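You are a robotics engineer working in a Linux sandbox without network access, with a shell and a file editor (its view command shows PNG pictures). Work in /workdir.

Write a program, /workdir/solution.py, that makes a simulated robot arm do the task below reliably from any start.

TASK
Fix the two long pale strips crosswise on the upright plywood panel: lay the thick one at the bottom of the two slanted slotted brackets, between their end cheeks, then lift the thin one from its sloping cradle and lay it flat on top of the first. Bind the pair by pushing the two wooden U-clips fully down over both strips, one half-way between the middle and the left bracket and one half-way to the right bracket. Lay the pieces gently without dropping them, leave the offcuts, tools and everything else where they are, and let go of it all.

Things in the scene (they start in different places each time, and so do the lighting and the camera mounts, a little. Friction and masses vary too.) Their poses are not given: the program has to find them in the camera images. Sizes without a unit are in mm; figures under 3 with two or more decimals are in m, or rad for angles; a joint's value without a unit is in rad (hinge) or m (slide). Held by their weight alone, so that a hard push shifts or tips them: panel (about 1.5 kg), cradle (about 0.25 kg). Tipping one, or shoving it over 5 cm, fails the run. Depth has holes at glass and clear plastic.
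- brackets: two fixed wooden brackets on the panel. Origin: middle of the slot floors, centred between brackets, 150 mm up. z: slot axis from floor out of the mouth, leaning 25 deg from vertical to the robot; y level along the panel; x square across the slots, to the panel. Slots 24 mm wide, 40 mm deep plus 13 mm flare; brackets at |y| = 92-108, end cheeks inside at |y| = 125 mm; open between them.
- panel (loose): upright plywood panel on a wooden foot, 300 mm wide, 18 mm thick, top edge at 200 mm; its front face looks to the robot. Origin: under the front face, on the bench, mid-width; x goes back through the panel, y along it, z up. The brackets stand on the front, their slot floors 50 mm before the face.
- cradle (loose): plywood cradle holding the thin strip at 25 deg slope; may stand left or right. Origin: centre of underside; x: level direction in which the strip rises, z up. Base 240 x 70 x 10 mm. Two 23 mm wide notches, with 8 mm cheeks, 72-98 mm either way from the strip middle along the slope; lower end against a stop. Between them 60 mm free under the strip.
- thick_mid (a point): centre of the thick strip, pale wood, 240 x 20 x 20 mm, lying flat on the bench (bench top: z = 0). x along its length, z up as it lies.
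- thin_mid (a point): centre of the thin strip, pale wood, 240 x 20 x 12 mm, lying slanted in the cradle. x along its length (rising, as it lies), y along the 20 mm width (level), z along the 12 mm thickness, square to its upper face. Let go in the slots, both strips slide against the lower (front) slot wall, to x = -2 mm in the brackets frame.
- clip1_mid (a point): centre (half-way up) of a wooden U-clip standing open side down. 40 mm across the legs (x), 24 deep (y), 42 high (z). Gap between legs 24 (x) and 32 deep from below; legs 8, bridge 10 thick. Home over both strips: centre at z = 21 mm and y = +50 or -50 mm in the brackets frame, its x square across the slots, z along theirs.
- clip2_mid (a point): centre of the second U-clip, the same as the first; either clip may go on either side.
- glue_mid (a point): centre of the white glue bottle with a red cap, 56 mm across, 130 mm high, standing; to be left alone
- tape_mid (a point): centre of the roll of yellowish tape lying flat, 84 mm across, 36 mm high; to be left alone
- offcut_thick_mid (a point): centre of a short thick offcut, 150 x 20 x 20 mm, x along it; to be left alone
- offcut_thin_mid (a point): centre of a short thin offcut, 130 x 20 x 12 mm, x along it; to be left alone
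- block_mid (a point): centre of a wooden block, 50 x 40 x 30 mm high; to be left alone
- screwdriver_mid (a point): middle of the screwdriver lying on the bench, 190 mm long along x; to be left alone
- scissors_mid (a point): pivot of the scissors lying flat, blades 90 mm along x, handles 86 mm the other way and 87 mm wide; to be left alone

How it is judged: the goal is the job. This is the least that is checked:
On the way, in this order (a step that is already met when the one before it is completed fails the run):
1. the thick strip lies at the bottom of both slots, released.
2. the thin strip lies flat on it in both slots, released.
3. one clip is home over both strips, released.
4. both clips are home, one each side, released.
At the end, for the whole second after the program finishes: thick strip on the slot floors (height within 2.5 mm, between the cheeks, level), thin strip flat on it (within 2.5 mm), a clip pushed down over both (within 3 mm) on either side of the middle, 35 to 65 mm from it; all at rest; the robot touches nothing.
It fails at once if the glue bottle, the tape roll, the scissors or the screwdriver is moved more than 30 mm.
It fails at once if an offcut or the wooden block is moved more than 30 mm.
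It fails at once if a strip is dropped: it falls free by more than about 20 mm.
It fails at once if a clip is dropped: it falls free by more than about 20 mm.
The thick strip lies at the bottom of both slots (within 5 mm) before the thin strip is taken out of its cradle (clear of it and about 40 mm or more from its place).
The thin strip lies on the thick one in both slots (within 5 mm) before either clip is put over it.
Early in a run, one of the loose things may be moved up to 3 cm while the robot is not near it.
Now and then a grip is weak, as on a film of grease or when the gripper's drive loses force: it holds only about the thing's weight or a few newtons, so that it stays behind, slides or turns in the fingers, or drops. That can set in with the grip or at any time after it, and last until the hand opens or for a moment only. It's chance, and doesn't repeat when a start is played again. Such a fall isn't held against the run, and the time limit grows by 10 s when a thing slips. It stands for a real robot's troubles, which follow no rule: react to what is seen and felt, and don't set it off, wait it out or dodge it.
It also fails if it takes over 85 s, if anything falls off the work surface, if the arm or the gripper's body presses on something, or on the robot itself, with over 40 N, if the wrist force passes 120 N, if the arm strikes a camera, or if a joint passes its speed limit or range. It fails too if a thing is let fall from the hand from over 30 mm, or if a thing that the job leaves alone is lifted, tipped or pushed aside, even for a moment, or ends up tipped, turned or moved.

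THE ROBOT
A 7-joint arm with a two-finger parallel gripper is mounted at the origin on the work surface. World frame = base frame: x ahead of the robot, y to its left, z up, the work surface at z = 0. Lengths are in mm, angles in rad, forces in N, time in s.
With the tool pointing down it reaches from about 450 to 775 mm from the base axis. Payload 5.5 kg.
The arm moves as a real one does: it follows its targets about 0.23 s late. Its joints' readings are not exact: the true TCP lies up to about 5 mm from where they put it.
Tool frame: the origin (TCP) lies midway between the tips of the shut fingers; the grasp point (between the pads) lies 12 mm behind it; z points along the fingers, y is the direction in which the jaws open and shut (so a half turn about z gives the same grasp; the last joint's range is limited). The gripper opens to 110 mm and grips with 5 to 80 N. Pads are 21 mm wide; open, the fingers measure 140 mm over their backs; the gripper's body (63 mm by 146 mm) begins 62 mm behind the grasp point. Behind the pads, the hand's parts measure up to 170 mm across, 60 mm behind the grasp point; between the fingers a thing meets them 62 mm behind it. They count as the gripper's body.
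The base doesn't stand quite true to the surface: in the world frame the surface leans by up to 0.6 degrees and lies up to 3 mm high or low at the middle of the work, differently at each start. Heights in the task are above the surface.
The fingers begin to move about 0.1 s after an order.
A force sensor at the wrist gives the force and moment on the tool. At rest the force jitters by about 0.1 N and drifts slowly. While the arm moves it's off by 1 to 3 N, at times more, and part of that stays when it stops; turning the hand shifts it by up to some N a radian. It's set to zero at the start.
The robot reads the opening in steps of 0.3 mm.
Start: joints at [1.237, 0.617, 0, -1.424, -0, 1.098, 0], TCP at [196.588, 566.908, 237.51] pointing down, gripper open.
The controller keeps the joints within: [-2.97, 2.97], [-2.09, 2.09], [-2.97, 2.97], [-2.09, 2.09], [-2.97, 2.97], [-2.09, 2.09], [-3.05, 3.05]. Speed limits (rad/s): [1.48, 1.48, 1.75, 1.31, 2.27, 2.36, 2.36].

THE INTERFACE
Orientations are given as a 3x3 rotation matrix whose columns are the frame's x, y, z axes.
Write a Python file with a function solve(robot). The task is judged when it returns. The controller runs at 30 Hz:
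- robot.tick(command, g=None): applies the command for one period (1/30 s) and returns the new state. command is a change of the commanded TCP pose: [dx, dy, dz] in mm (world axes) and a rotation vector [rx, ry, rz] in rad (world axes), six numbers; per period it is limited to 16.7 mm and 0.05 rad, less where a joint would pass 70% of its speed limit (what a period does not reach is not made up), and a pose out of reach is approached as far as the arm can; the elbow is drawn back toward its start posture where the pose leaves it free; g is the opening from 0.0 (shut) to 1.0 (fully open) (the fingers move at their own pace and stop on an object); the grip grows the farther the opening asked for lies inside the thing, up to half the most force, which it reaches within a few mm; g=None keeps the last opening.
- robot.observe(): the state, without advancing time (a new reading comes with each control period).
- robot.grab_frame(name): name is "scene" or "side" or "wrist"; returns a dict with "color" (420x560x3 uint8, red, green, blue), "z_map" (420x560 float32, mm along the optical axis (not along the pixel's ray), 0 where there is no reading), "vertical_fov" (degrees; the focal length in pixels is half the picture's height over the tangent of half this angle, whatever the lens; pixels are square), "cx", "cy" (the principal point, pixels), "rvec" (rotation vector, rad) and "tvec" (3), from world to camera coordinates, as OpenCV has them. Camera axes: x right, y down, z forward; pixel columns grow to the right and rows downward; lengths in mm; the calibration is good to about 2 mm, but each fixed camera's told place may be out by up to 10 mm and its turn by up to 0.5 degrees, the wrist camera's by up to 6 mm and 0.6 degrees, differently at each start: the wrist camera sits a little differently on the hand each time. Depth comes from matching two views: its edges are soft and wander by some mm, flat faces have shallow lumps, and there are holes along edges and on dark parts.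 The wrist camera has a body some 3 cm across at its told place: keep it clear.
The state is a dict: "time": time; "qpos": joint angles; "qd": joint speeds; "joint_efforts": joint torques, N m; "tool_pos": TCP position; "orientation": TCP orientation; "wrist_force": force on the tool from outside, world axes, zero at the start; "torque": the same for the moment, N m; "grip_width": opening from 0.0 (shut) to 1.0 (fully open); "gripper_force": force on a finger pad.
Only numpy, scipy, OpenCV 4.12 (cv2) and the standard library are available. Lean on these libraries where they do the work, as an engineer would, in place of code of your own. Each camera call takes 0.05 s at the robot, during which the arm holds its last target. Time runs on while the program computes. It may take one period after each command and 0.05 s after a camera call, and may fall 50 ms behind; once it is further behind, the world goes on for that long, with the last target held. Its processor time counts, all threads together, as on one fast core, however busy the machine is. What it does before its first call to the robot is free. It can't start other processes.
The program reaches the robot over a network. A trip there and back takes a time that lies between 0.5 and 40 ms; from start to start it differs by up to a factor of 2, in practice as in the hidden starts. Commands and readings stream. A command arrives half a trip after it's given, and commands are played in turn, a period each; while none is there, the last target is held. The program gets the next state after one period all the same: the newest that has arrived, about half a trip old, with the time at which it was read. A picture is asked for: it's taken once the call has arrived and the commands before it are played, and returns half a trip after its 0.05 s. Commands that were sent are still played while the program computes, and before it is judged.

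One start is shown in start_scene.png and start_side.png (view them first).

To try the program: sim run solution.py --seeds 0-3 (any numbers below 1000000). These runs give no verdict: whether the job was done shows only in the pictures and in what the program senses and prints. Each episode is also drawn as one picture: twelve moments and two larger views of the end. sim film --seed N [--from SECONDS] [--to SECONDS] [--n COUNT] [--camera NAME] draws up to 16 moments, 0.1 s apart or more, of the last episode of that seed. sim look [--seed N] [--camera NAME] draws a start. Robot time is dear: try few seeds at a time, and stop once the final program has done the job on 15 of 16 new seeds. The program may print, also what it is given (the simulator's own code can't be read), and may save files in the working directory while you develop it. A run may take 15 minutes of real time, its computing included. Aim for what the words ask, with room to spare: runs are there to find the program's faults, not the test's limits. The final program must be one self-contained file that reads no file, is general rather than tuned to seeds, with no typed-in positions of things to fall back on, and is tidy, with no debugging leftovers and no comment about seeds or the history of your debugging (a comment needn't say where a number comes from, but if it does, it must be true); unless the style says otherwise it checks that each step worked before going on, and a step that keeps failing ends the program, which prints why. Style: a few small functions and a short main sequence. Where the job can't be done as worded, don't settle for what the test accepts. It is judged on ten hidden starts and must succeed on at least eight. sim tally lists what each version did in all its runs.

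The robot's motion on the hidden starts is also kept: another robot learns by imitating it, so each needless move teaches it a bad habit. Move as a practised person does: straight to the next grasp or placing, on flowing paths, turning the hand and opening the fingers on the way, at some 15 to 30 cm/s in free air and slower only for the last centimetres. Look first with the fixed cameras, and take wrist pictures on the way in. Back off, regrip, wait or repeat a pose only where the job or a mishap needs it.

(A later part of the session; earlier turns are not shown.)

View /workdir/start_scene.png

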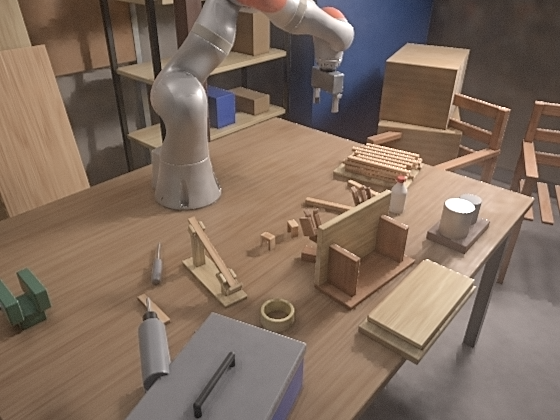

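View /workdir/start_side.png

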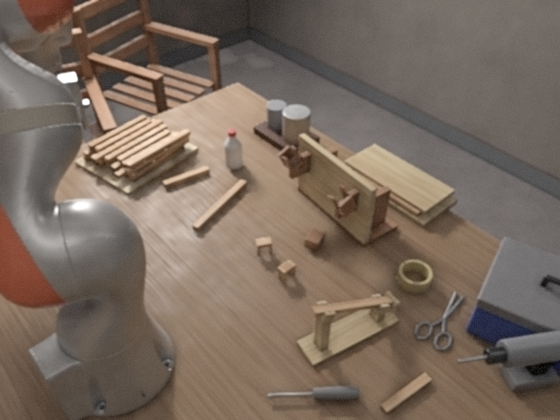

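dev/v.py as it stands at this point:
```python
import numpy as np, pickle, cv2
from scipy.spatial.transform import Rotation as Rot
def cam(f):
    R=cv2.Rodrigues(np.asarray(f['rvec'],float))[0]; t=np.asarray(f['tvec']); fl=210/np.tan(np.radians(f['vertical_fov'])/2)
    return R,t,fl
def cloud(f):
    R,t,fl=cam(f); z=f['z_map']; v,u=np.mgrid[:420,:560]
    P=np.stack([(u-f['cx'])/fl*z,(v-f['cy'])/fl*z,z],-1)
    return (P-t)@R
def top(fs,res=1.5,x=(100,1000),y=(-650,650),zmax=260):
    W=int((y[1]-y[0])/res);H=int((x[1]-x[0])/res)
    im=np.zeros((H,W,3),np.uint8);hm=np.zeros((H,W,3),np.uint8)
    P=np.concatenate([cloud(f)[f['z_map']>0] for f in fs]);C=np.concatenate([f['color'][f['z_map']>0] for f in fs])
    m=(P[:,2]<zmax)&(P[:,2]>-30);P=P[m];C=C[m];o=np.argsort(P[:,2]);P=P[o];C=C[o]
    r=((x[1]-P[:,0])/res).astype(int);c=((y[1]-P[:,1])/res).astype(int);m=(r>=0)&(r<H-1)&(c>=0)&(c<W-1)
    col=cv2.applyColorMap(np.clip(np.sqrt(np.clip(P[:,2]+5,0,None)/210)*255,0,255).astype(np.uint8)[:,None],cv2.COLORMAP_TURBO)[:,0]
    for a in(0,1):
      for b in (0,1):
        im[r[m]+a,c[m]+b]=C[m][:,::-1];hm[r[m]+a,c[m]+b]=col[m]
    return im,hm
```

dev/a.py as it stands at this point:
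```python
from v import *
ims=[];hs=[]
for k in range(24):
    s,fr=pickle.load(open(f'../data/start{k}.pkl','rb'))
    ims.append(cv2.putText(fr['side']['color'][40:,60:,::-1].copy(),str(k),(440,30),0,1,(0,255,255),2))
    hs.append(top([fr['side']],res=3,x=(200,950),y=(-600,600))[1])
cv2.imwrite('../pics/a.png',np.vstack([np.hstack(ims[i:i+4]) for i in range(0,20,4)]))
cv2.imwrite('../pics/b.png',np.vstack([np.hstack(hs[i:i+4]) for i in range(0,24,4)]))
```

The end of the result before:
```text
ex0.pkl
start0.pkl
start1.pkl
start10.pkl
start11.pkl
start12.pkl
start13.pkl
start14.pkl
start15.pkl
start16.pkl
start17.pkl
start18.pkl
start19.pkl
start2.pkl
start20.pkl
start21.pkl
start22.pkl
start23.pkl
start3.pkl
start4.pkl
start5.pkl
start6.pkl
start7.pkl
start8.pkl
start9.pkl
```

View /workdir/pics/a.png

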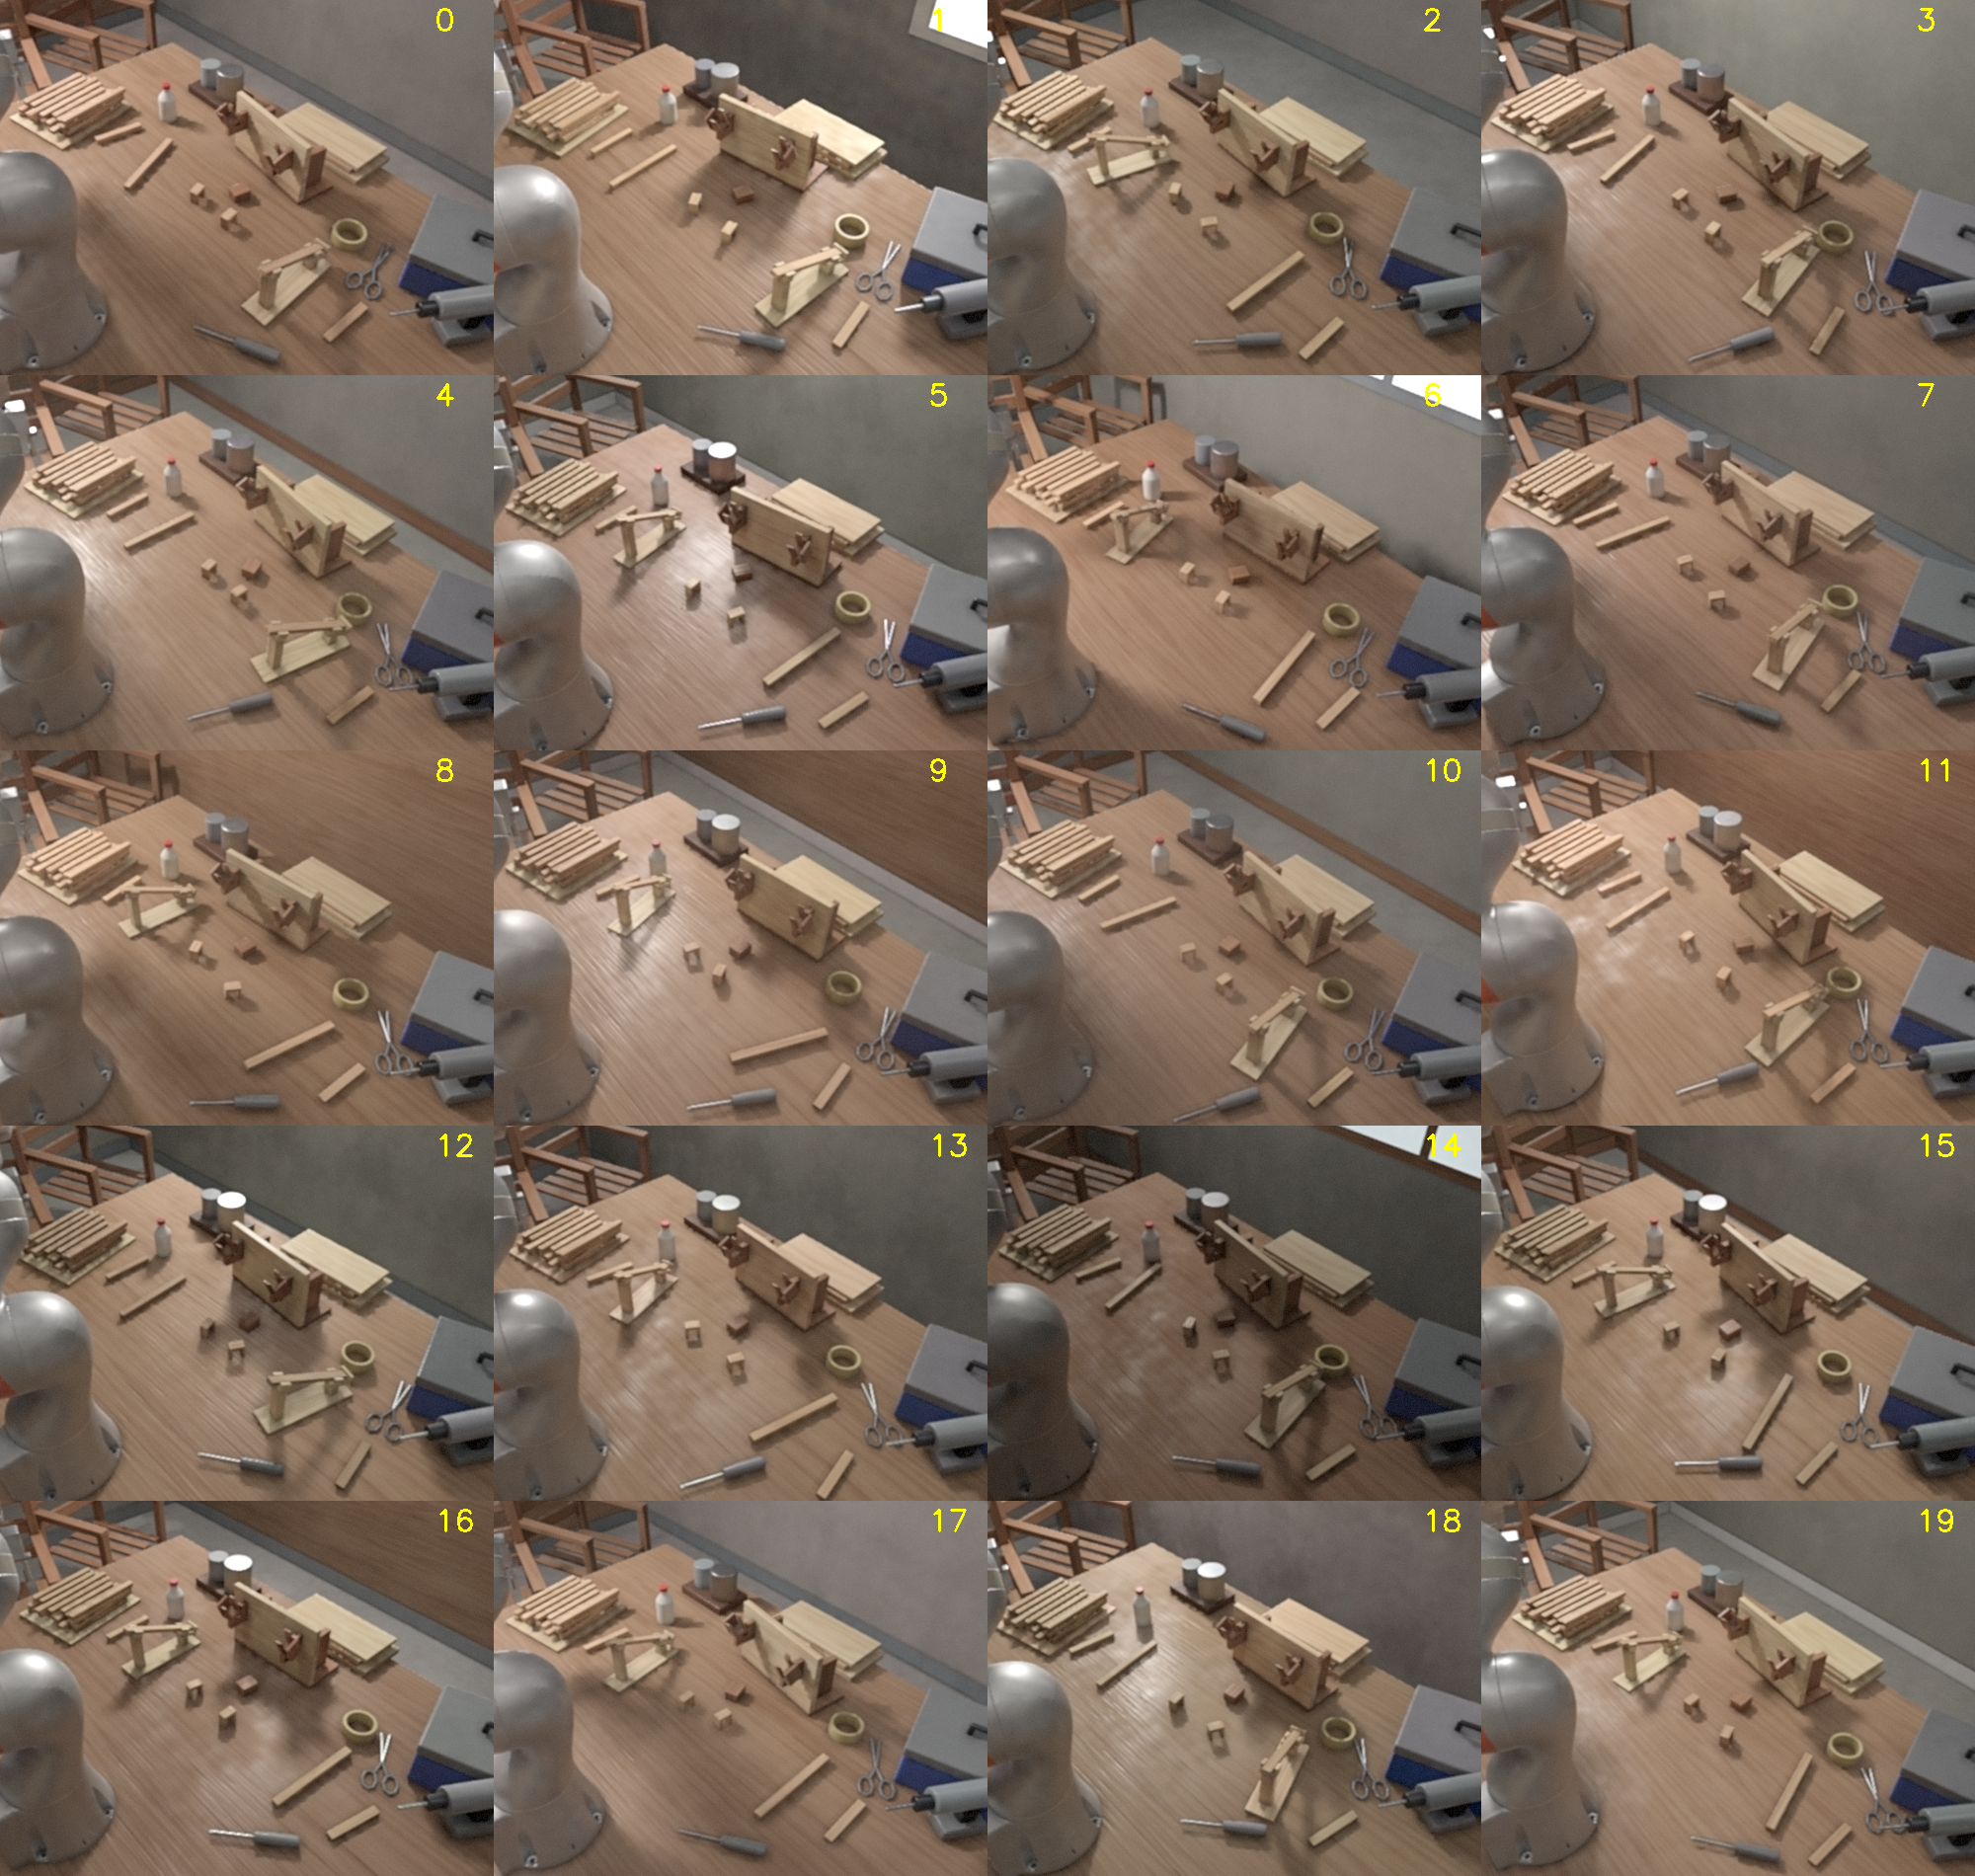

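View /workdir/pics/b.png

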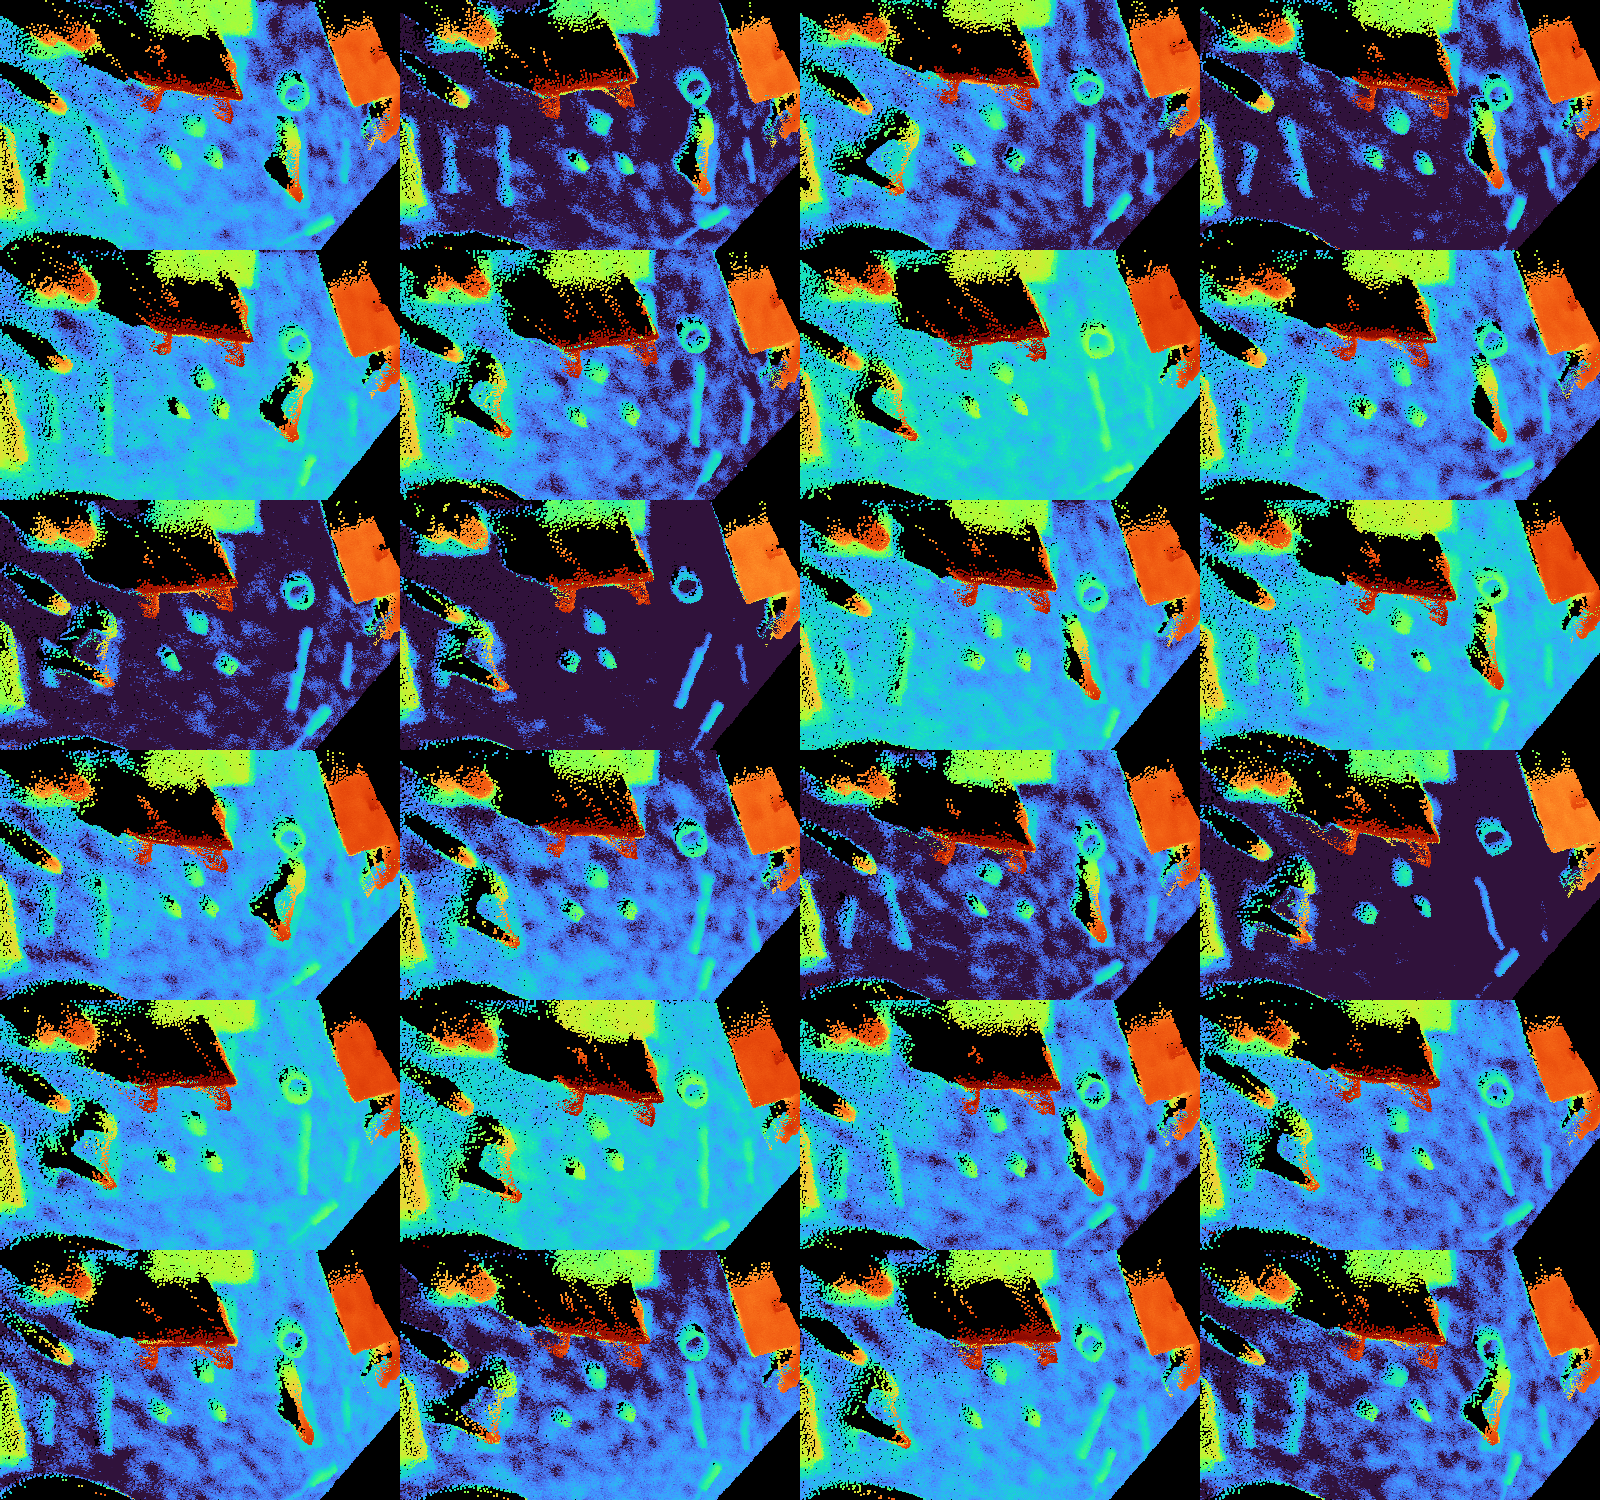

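```bash
cd /workdir/dev; cat > a.py <<'E'
from v import *
def plot(P,C,i,j,xr,yr,k=8):
    im=np.full((int((yr[1]-yr[0])*k),int((xr[1]-xr[0])*k),3),255,np.uint8)
    for x in range(xr[0],xr[1],10): cv2.line(im,(int((x-xr[0])*k),0),(int((x-xr[0])*k),2000),(220,220,220));cv2.putText(im,str(x),(int((x-xr[0])*k),12),0,.4,(0,0,255))
    for y in range(yr[0],yr[1],10): cv2.line(im,(0,int((y-yr[0])*k)),(2000,int((y-yr[0])*k)),(220,220,220));cv2.putText(im,str(y),(0,int((y-yr[0])*k)),0,.4,(0,0,255))
    u=((P[:,i]-xr[0])*k).astype(int);v=((P[:,j]-yr[0])*k).astype(int);m=(u>=0)&(v>=0)&(u<im.shape[1])&(v<im.shape[0]); im[v[m],u[m]]=C[m][:,::-1]//2
    return im
if __name__=='__main__':
  s,fr=pickle.load(open(f'../data/start0.pkl','rb'));f=fr['wrist']
  m=(f['z_map']>0)&(f['z_map']<190);P=(cloud(f)[m]-s['tool_pos'])@s['orientation'];C=f['color'][m]
  a=np.hstack([plot(P,C,1,2,(-80,80),(-110,10)),plot(P,C,0,2,(-50,30),(-110,10))])
  c=f['color'][240:400,:,::-1].astype(float); c=(255*(c/255)**.7).astype(np.uint8)
  b=np.hstack([cv2.resize(c[:,x:x+160],None,fx=6,fy=6,interpolation=cv2.INTER_CUBIC) for x in (60,400)])
  cv2.imwrite('../pics/a.png',np.vstack([a,b]))
  for k in range(24):
    s,fr=pickle.load(open(f'../data/start{k}.pkl','rb'));f=fr['wrist']
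    m=(f['z_map']>0)&(f['z_map']<190);P=(cloud(f)[m]-s['tool_pos'])@s['orientation']
    b=P[(P[:,2]<-72)&(P[:,0]<-25)]; fi=P[(P[:,2]>-50)]
    print(k,np.median(b[:,0]).round(1),np.percentile(b[:,2],97).round(1),np.percentile(fi[:,0],20).round(1),np.percentile(fi[:,2],99.5).round(1),np.percentile(fi[fi[:,1]>0,1],2).round(1),np.percentile(fi[fi[:,1]<0,1],98).round(1))
E
python3 a.py
```

View /workdir/pics/a.png

```text
numpy/_core/fromnumeric.py:3860: RuntimeWarning: Mean of empty slice.
  return _methods._mean(a, axis=axis, dtype=dtype,
numpy/_core/_methods.py:144: RuntimeWarning: invalid value encountered in scalar divide
  ret = ret.dtype.type(ret / rcount)
Traceback (most recent call last):
  File "/workdir/dev/a.py", line 19, in <module>
    print(k,np.median(b[:,0]).round(1),np.percentile(b[:,2],97).round(1),np.percentile(fi[:,0],20).round(1),np.percentile(fi[:,2],99.5).round(1),np.percentile(fi[fi[:,1]>0,1],2).round(1),np.percentile(fi[fi[:,1]<0,1],98).round(1))
                                       ~~~~~~~~~~~~~^^^^^^^^^^^
IndexError: index -1 is out of bounds for axis 0 with size 0
```

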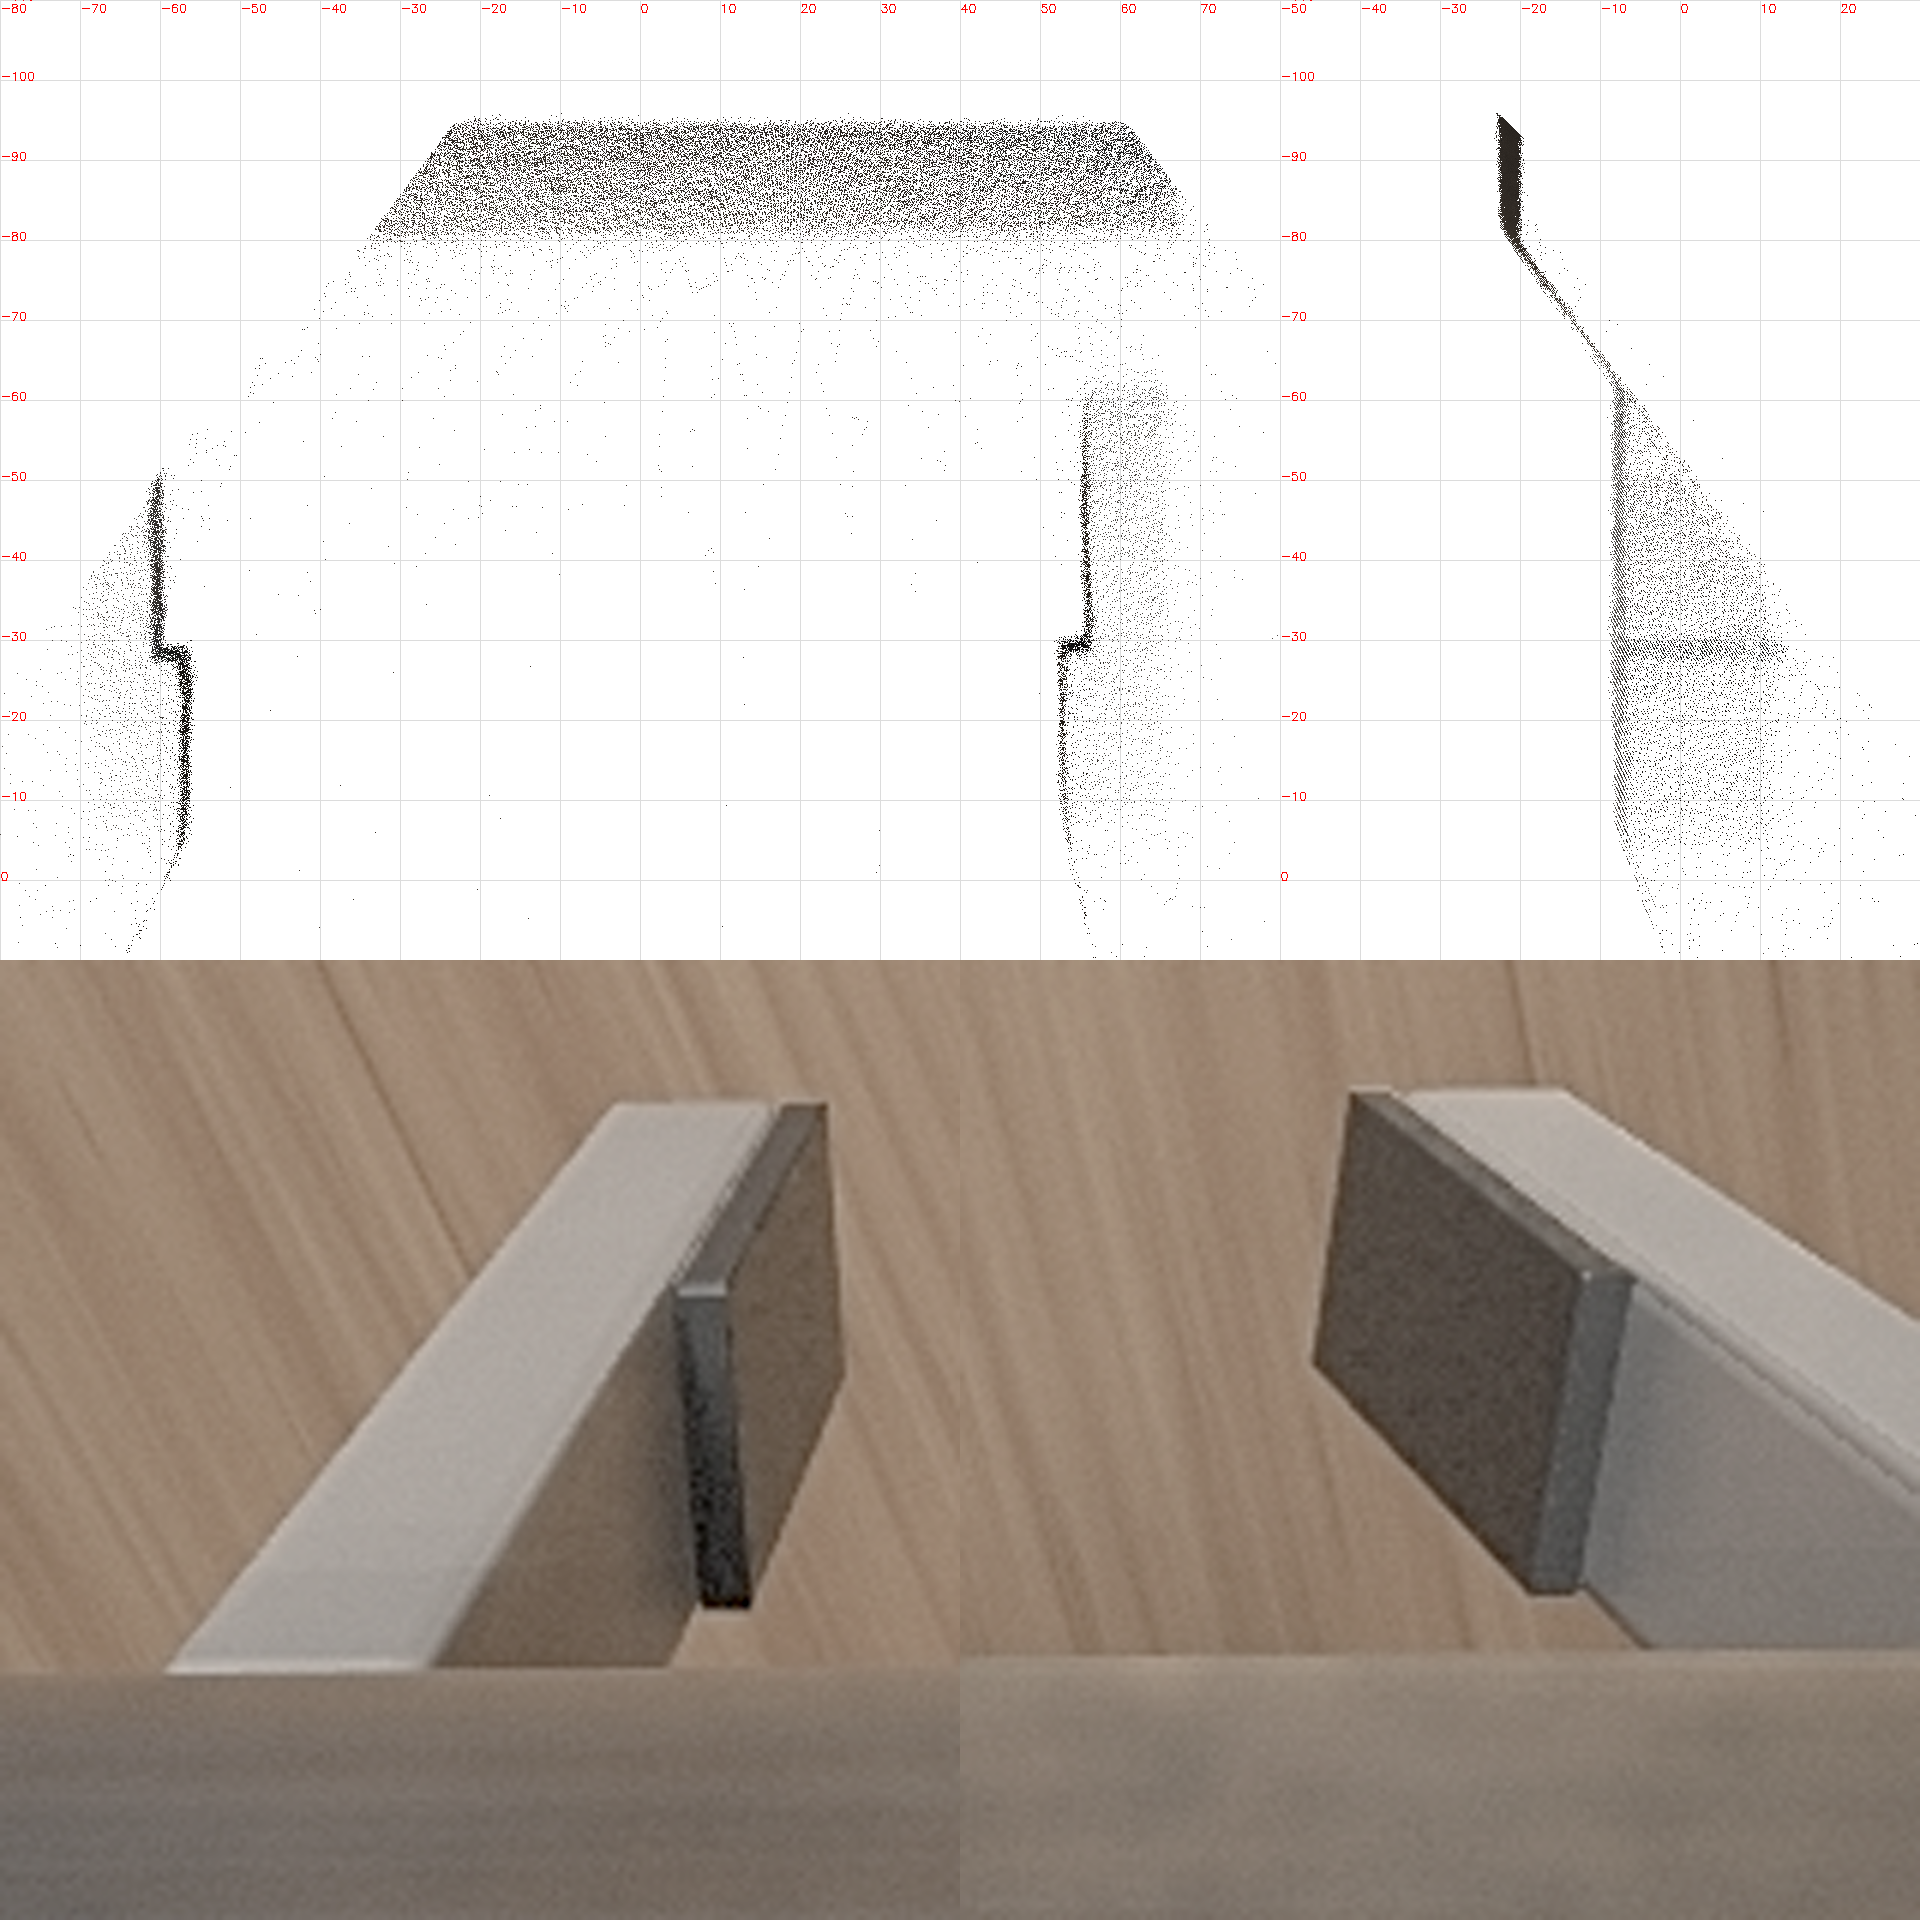

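```bash
cd /workdir/dev; cat > vis.py <<'E'
import itertools
import cv2
import numpy as np
from scipy.spatial.transform import Rotation

inv, norm = np.linalg.inv, np.linalg.norm
SLANT = np.radians(25)


def pose(p=(0, 0, 0), r=(0, 0, 0)):
    """4x4 pose from a position and a rotation vector."""
    T = np.eye(4)
    T[:3, :3], T[:3, 3] = cv2.Rodrigues(np.array(r, float))[0], p
    return T


def apply(T, points):
    return points @ T[:3, :3].T + T[:3, 3]


def rotvec(T):
    return Rotation.from_matrix(T[:3, :3]).as_rotvec()


def box(x, y, z, frame=np.eye(4)):
    """A box as (pose, half sizes), from its extents in a frame."""
    span = np.array([x, y, z], float)
    return frame @ pose(span.mean(1)), np.ptp(span, axis=1) / 2


class Shape:
    """A union of boxes, with sample points on its faces and on its outer edges."""

    def __init__(self, boxes, step):
        self.to_box = np.array([inv(T) for T, _ in boxes])
        self.half = np.array([half for _, half in boxes])
        faces, edges = [], []
        for (T, half), axis in itertools.product(boxes, range(3)):
            a, b, c = (np.roll(T[:3, :3].T, -axis, 0))
            ha, hb, hc = np.roll(half, -axis)
            ticks = lambda h: np.linspace(2.5 - h, h - 2.5, int(2 * h / step) + 1) if h > 2.5 and 2 * h >= step else [0]
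            for s in (-1, 1):
                if min(hb, hc) > 2.5:
                    faces += [(T[:3, 3] + s * ha * a + u * b + v * c, s * a) for u in ticks(hb) for v in ticks(hc)]
                if ha > 2.5:
                    edges += [(T[:3, 3] + u * a + s * hb * b + t * hc * c, a, s * b, t * c) for u in ticks(ha) for t in (-1, 1)]
        faces, edges = np.array(faces), np.array(edges)
        self.faces = faces[~self.inside(faces[:, 0] + faces[:, 1])]
        p, _, b, c = edges.transpose(1, 0, 2) * np.array([1, 1, .3, .3])[:, None, None]
        self.edges = edges[~(self.inside(p + b - c) | self.inside(p - b + c) | self.inside(p + b + c))]

    def local(self, points):
        return points @ self.to_box[:, :3, :3].transpose(0, 2, 1) + self.to_box[:, None, :3, 3]

    def inside(self, points):
        return (abs(self.local(points)) < self.half[:, None]).all(2).any(0)

    def hides(self, points, eye):
        """Whether the shape lies between each point and the eye."""
        start = self.local(points)
        ray = self.local(eye[None]) - start + 1e-9
        mid, width = -start / ray, abs(self.half[:, None] / ray)
        return ((mid - width).max(2).clip(0) < (mid + width).min(2).clip(None, 1)).any(0)

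    def seen_from(self, eye):
        """Visible face samples (point, normal) and edge samples (point, direction)."""
        f, e = self.faces, self.edges
        ray = eye - f[:, 0]
        f = f[(ray * f[:, 1]).sum(1) > 0.3 * norm(ray, axis=1)]
        return f[~self.hides(f[:, 0] + f[:, 1], eye)], e[~self.hides(e[:, 0] + .3 * (e[:, 2] + e[:, 3]), eye), :2]


class View:
    """One picture. `pose` takes camera coordinates to the world."""

    def __init__(self, frame, correction=np.eye(4)):
        self.depth = frame["z_map"]
        self.color = frame["color"]
        self.focal = self.depth.shape[0] / 2 / np.tan(np.radians(frame["vertical_fov"]) / 2)
        self.centre = np.array([frame["cx"], frame["cy"]])
        self.told = inv(pose(frame["tvec"], frame["rvec"]))
        self.pose = self.told @ correction

    def pixels(self, points):
        return points[..., :2] / points[..., 2:].clip(1) * self.focal + self.centre

    def read(self, image, points, mode=cv2.INTER_NEAREST):
        """The image's values under an (n, m, 3) array of camera points; 0 outside it."""
        return cv2.remap(image, self.pixels(points).astype(np.float32), None, mode)

    def cloud(self, stride=1):
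        v, u = np.mgrid[0:self.depth.shape[0]:stride, 0:self.depth.shape[1]:stride]
        z = self.depth[v, u]
        rays = np.dstack([(u - self.centre[0]) / self.focal, (v - self.centre[1]) / self.focal, np.ones_like(z)])
        return apply(self.pose, (rays * z[..., None])[z > 0])


def edge_offsets(view, image, p, along, reach, least):
    """For edge samples (camera frame): sideways directions, distance to the image's edge, and if there is one."""
    side = np.cross(along, p)
    side /= norm(side, axis=1, keepdims=True)
    pixel = p[:, 2] / view.focal
    steps = np.arange(-reach - 1, reach + 1.1, 0.5)
    line = p[:, None] + side[:, None] * (pixel[:, None] * steps)[..., None]
    profile = sum(view.read(image, line + k * along[:, None], cv2.INTER_LINEAR) for k in (-2, -.7, .7, 2)) / 4
    profile = profile.reshape(len(p), len(steps), -1)
    slope = norm(profile[:, 2:] - profile[:, :-2], axis=2)
    steps = steps[1:-1]
    best = 1 + (slope * np.exp(-.5 * (steps / reach) ** 2))[:, 1:-1].argmax(1)
    lo, top, hi = (slope[np.arange(len(p)), best + k] for k in (-1, 0, 1))
    peak = steps[best] + (0.25 * (hi - lo) / (2 * top - lo - hi).clip(1e-6)).clip(-.5, .5)
    return side, peak * pixel, (top > least) & (abs(peak) < reach)


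def fit(shape, guess, view, slack=(10, 0.1), passes=((8, 4), (8, 3), (5, 2), (3, 1.5), (2, 1), (2, 1)), dbg=None):
    """Refine a pose on the depth of its faces and the place of its edges, first in depth, then in colour."""
    start = T = inv(view.pose) @ guess
    faces, edges = shape.seen_from(inv(T)[:3, 3])
    nearest = cv2.erode(np.where(view.depth > 0, view.depth, 2000).astype(np.float32), np.ones((7, 7), np.uint8))
    filled = np.where(view.depth > 0, view.depth, cv2.medianBlur(cv2.dilate(view.depth, np.ones((3, 3), np.uint8)), 5))
    shade = np.sqrt(view.color.astype(np.float32))
    stiff = np.repeat(1 / np.array(slack) ** 2, 3)
    for reach, scale in passes:
        p, n = apply(T, faces[:, 0]), faces[:, 1] @ T[:3, :3].T
        z = view.read(view.depth, p[None])[0]
        gap = (n * p).sum(1) * (z / p[:, 2] - 1)
        seen = (z > 0) & (z > p[:, 2] - 20)
        e, along = apply(T, edges[:, 0]), edges[:, 1] @ T[:3, :3].T
        image, least = (filled, 3.0) if reach > 3 else (shade, 0.4)
        side, shift, found = edge_offsets(view, image, e, along, reach, least)
        found &= view.read(nearest, e[None])[0] > e[:, 2] - 25
        point, normal = np.vstack([p[seen], e[found]]), np.vstack([n[seen], side[found]])
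        error = np.r_[gap[seen], shift[found]]
        sigma = scale * np.r_[np.full(seen.sum(), 1.5), np.full(found.sum(), 1 if reach > 3 else 0.5)]
        weight = 1 / (1 + (error / sigma / 1.5) ** 2) ** 2 / sigma ** 2
        point, normal = apply(inv(T), point), normal @ T[:3, :3]
        J = np.hstack([normal, np.cross(point, normal)])
        back = inv(T) @ start
        step = np.linalg.solve(J.T * weight @ J + np.diag(stiff), J.T @ (weight * error) + stiff * np.r_[back[:3, 3], rotvec(back)])
        T = T @ pose(step[:3], step[3:])
    if dbg is not None: dbg.update(e=e[found], side=side[found], shift=shift[found], ept=edges[found], f=faces[seen], gap=gap[seen], T=T)
    return view.pose @ T, np.mean(abs(gap[seen]) < 3) if seen.sum() > 10 else 0.0
E
cat > draw.py <<'E'
from vis import *
import pickle
def overlay(view,items,k=2,im=None):
    if im is None: im=cv2.resize((255*(view.color[...,::-1]/255.)**.75).astype(np.uint8),None,fx=k,fy=k,interpolation=cv2.INTER_CUBIC)
    for shape,W in items:
        T=inv(view.pose)@W; f,e=shape.seen_from(inv(T)[:3,3])
        for u in view.pixels(apply(T,e[:,0])):
            if abs(u).max()<3000: cv2.circle(im,tuple(((u+.5)*k-.5).round().astype(int)),1,(0,255,0),-1)
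    return im
E
cat > hand.py <<'E'
from draw import *
def hand(q,w=110,step=4):
    pl,fw,fz,bx,bz,pt=q
    B=[box((-bx,bx),(-73,73),(-110,bz))]
    for s in(-1,1):
        B+=[box((-10.5,10.5),(s*w/2,s*(w/2+pt)),(-pl,0)),box((-fw,fw),(s*(w/2+pt),s*(w/2+15)),(bz,fz))]
    return Shape(B,step)
if __name__=='__main__':
  q=[25,10.5,0,24,-76,3]; H=hand(q); out=[];G={}
  for k in range(24):
    s,fr=pickle.load(open(f'../data/start{k}.pkl','rb'));v=View(fr['wrist'])
    T=np.eye(4);T[:3,:3]=s['orientation'];T[:3,3]=s['tool_pos'];d={}
    W,_=fit(H,T,v,(10,.02),((20,6),(16,4),(10,3),(8,2)))
    W,sc=fit(H,W,v,(10,.02),dbg=d)
    cam=inv(W)@v.pose; told=inv(T)@v.pose
    out.append(np.r_[cam[:3,3]-told[:3,3],np.degrees(rotvec(cam@inv(told)))]);print(k,out[-1].round(2),round(sc,2))
    for (p,n),g in zip(d['f'],d['gap']): G.setdefault(('F',tuple(n.round()),round(float(p@n),1),np.sign(p[1]) if p[2]>-70 else 0),[]).append(g)
    for (p,a),sd,sh in zip(d['ept'],d['side']@d['T'][:3,:3],d['shift']):
        sg=np.sign(sd[np.argmax(abs(sd))]); G.setdefault(('E',tuple((p*(1-abs(a))).round(1).tolist()),int(np.argmax(abs(a))),int(np.argmax(abs(sd)))),[]).append(sh*sg)
    if k==0: cv2.imwrite('../pics/a.png',overlay(v,[(H,W)],4)[900:])
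  out=np.array(out);print(out.mean(0).round(2),out.std(0).round(2))
  for k in sorted(G,key=str):
    if len(G[k])>30: print(str(k).replace('np.float64',''),len(G[k]),np.median(G[k]).round(2),np.std(G[k]).round(2))
E
python3 hand.py
```

View /workdir/pics/a.png

```text
0 [-2.78  3.51  3.48  0.72 -0.15  0.09] 0.97
1 [-1.85 -2.72  2.34  0.61 -0.27  0.17] 1.0
2 [-4.35  1.53  0.97  0.03  0.06 -0.39] 0.97
3 [ 0.73  1.2   3.96  0.39 -0.16 -0.01] 1.0
4 [ 1.65  1.16 -2.95  0.5  -0.13  0.18] 0.99
5 [ 4.25  3.08 -0.87  0.45 -0.02 -0.31] 0.97
6 [ 0.31  3.05  5.97  0.55 -0.21  0.12] 0.99
7 [ 0.76 -1.52  2.92  0.16 -0.34  0.23] 1.0
8 [-1.17 -1.92  2.87 -0.13 -0.1  -0.32] 0.99
9 [-0.59  3.65  3.46  0.45  0.23 -0.01] 0.98
10 [-3.27 -2.87 -1.26  0.45 -0.03  0.16] 1.0
11 [-4.16  1.7  -0.35 -0.11 -0.17 -0.14] 0.98
12 [ 2.1   1.55  5.41  0.68 -0.05 -0.24] 0.99
13 [-0.45  3.62  4.34  0.17  0.12 -0.08] 0.98
14 [-2.7   3.05  2.92  0.61  0.1  -0.09] 0.98
15 [ 1.87 -3.8   4.64  0.6  -0.53 -0.07] 0.99
16 [-2.65 -0.2   4.82  0.17 -0.17 -0.26] 0.98
17 [ 3.45 -0.48  5.6  -0.    0.05 -0.38] 1.0
18 [-2.72  1.84  3.98  0.15 -0.42 -0.31] 0.94
19 [-1.99 -2.04  2.09  0.16  0.2  -0.41] 0.98
20 [ 1.3   1.15  3.59  0.43 -0.45  0.1 ] 0.98
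21 [ 1.99  0.01  3.43 -0.04  0.    0.05] 0.99
22 [-2.41  1.27  0.13  0.28  0.17  0.21] 0.98
23 [-0.71  1.16  6.11  0.08 -0.33 -0.24] 0.99
[-0.56  0.71  2.82  0.31 -0.11 -0.08] [2.34 2.17 2.36 0.26 0.21 0.21]
('E', (-0.0, -55.0, -25.0), 0, 1) 127 -0.29 0.21
('E', (-0.0, -55.0, 0.0), 0, 1) 144 0.24 0.13
('E', (-0.0, 55.0, -25.0), 0, 1) 140 0.1 0.15
('E', (-0.0, 55.0, 0.0), 0, 1) 144 -0.24 0.14
('E', (-10.5, -0.0, 0.0), 1, 0) 187 -0.2 0.18
('E', (-10.5, -55.0, -0.0), 2, 0) 168 0.01 0.07
('E', (-10.5, -58.0, -0.0), 2, 0) 134 -0.04 0.16
('E', (-10.5, -70.0, -0.0), 2, 0) 207 0.24 0.09
('E', (-10.5, 55.0, -0.0), 2, 1) 168 -0.03 0.18
('E', (-10.5, 58.0, -0.0), 2, 1) 148 0.28 0.2
('E', (-10.5, 70.0, -0.0), 2, 1) 294 -0.48 0.12
('E', (-24.0, -0.0, -76.0), 1, 0) 522 0.12 0.12
('E', (10.5, -55.0, -0.0), 2, 0) 44 0.04 0.07
('E', (10.5, -55.0, -0.0), 2, 1) 119 0.03 0.05
('E', (10.5, 55.0, -0.0), 2, 1) 164 0.03 0.11
('F', ((-0.0), (-1.0), (-0.0)), -58.0, (1.0)) 401 -0.25 0.56
('F', ((-1.0), (-0.0), (-0.0)), 10.5, (-1.0)) 1034 0.19 1.12
('F', ((-1.0), (-0.0), (-0.0)), 10.5, (1.0)) 1458 0.15 1.61
('F', ((-1.0), (-0.0), (-0.0)), 24.0, 0) 2624 0.13 1.19
('F', ((0.0), (1.0), (0.0)), -55.0, (-1.0)) 1000 0.07 0.59
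('F', ((0.0), (1.0), (0.0)), -58.0, (-1.0)) 544 0.08 0.88
```

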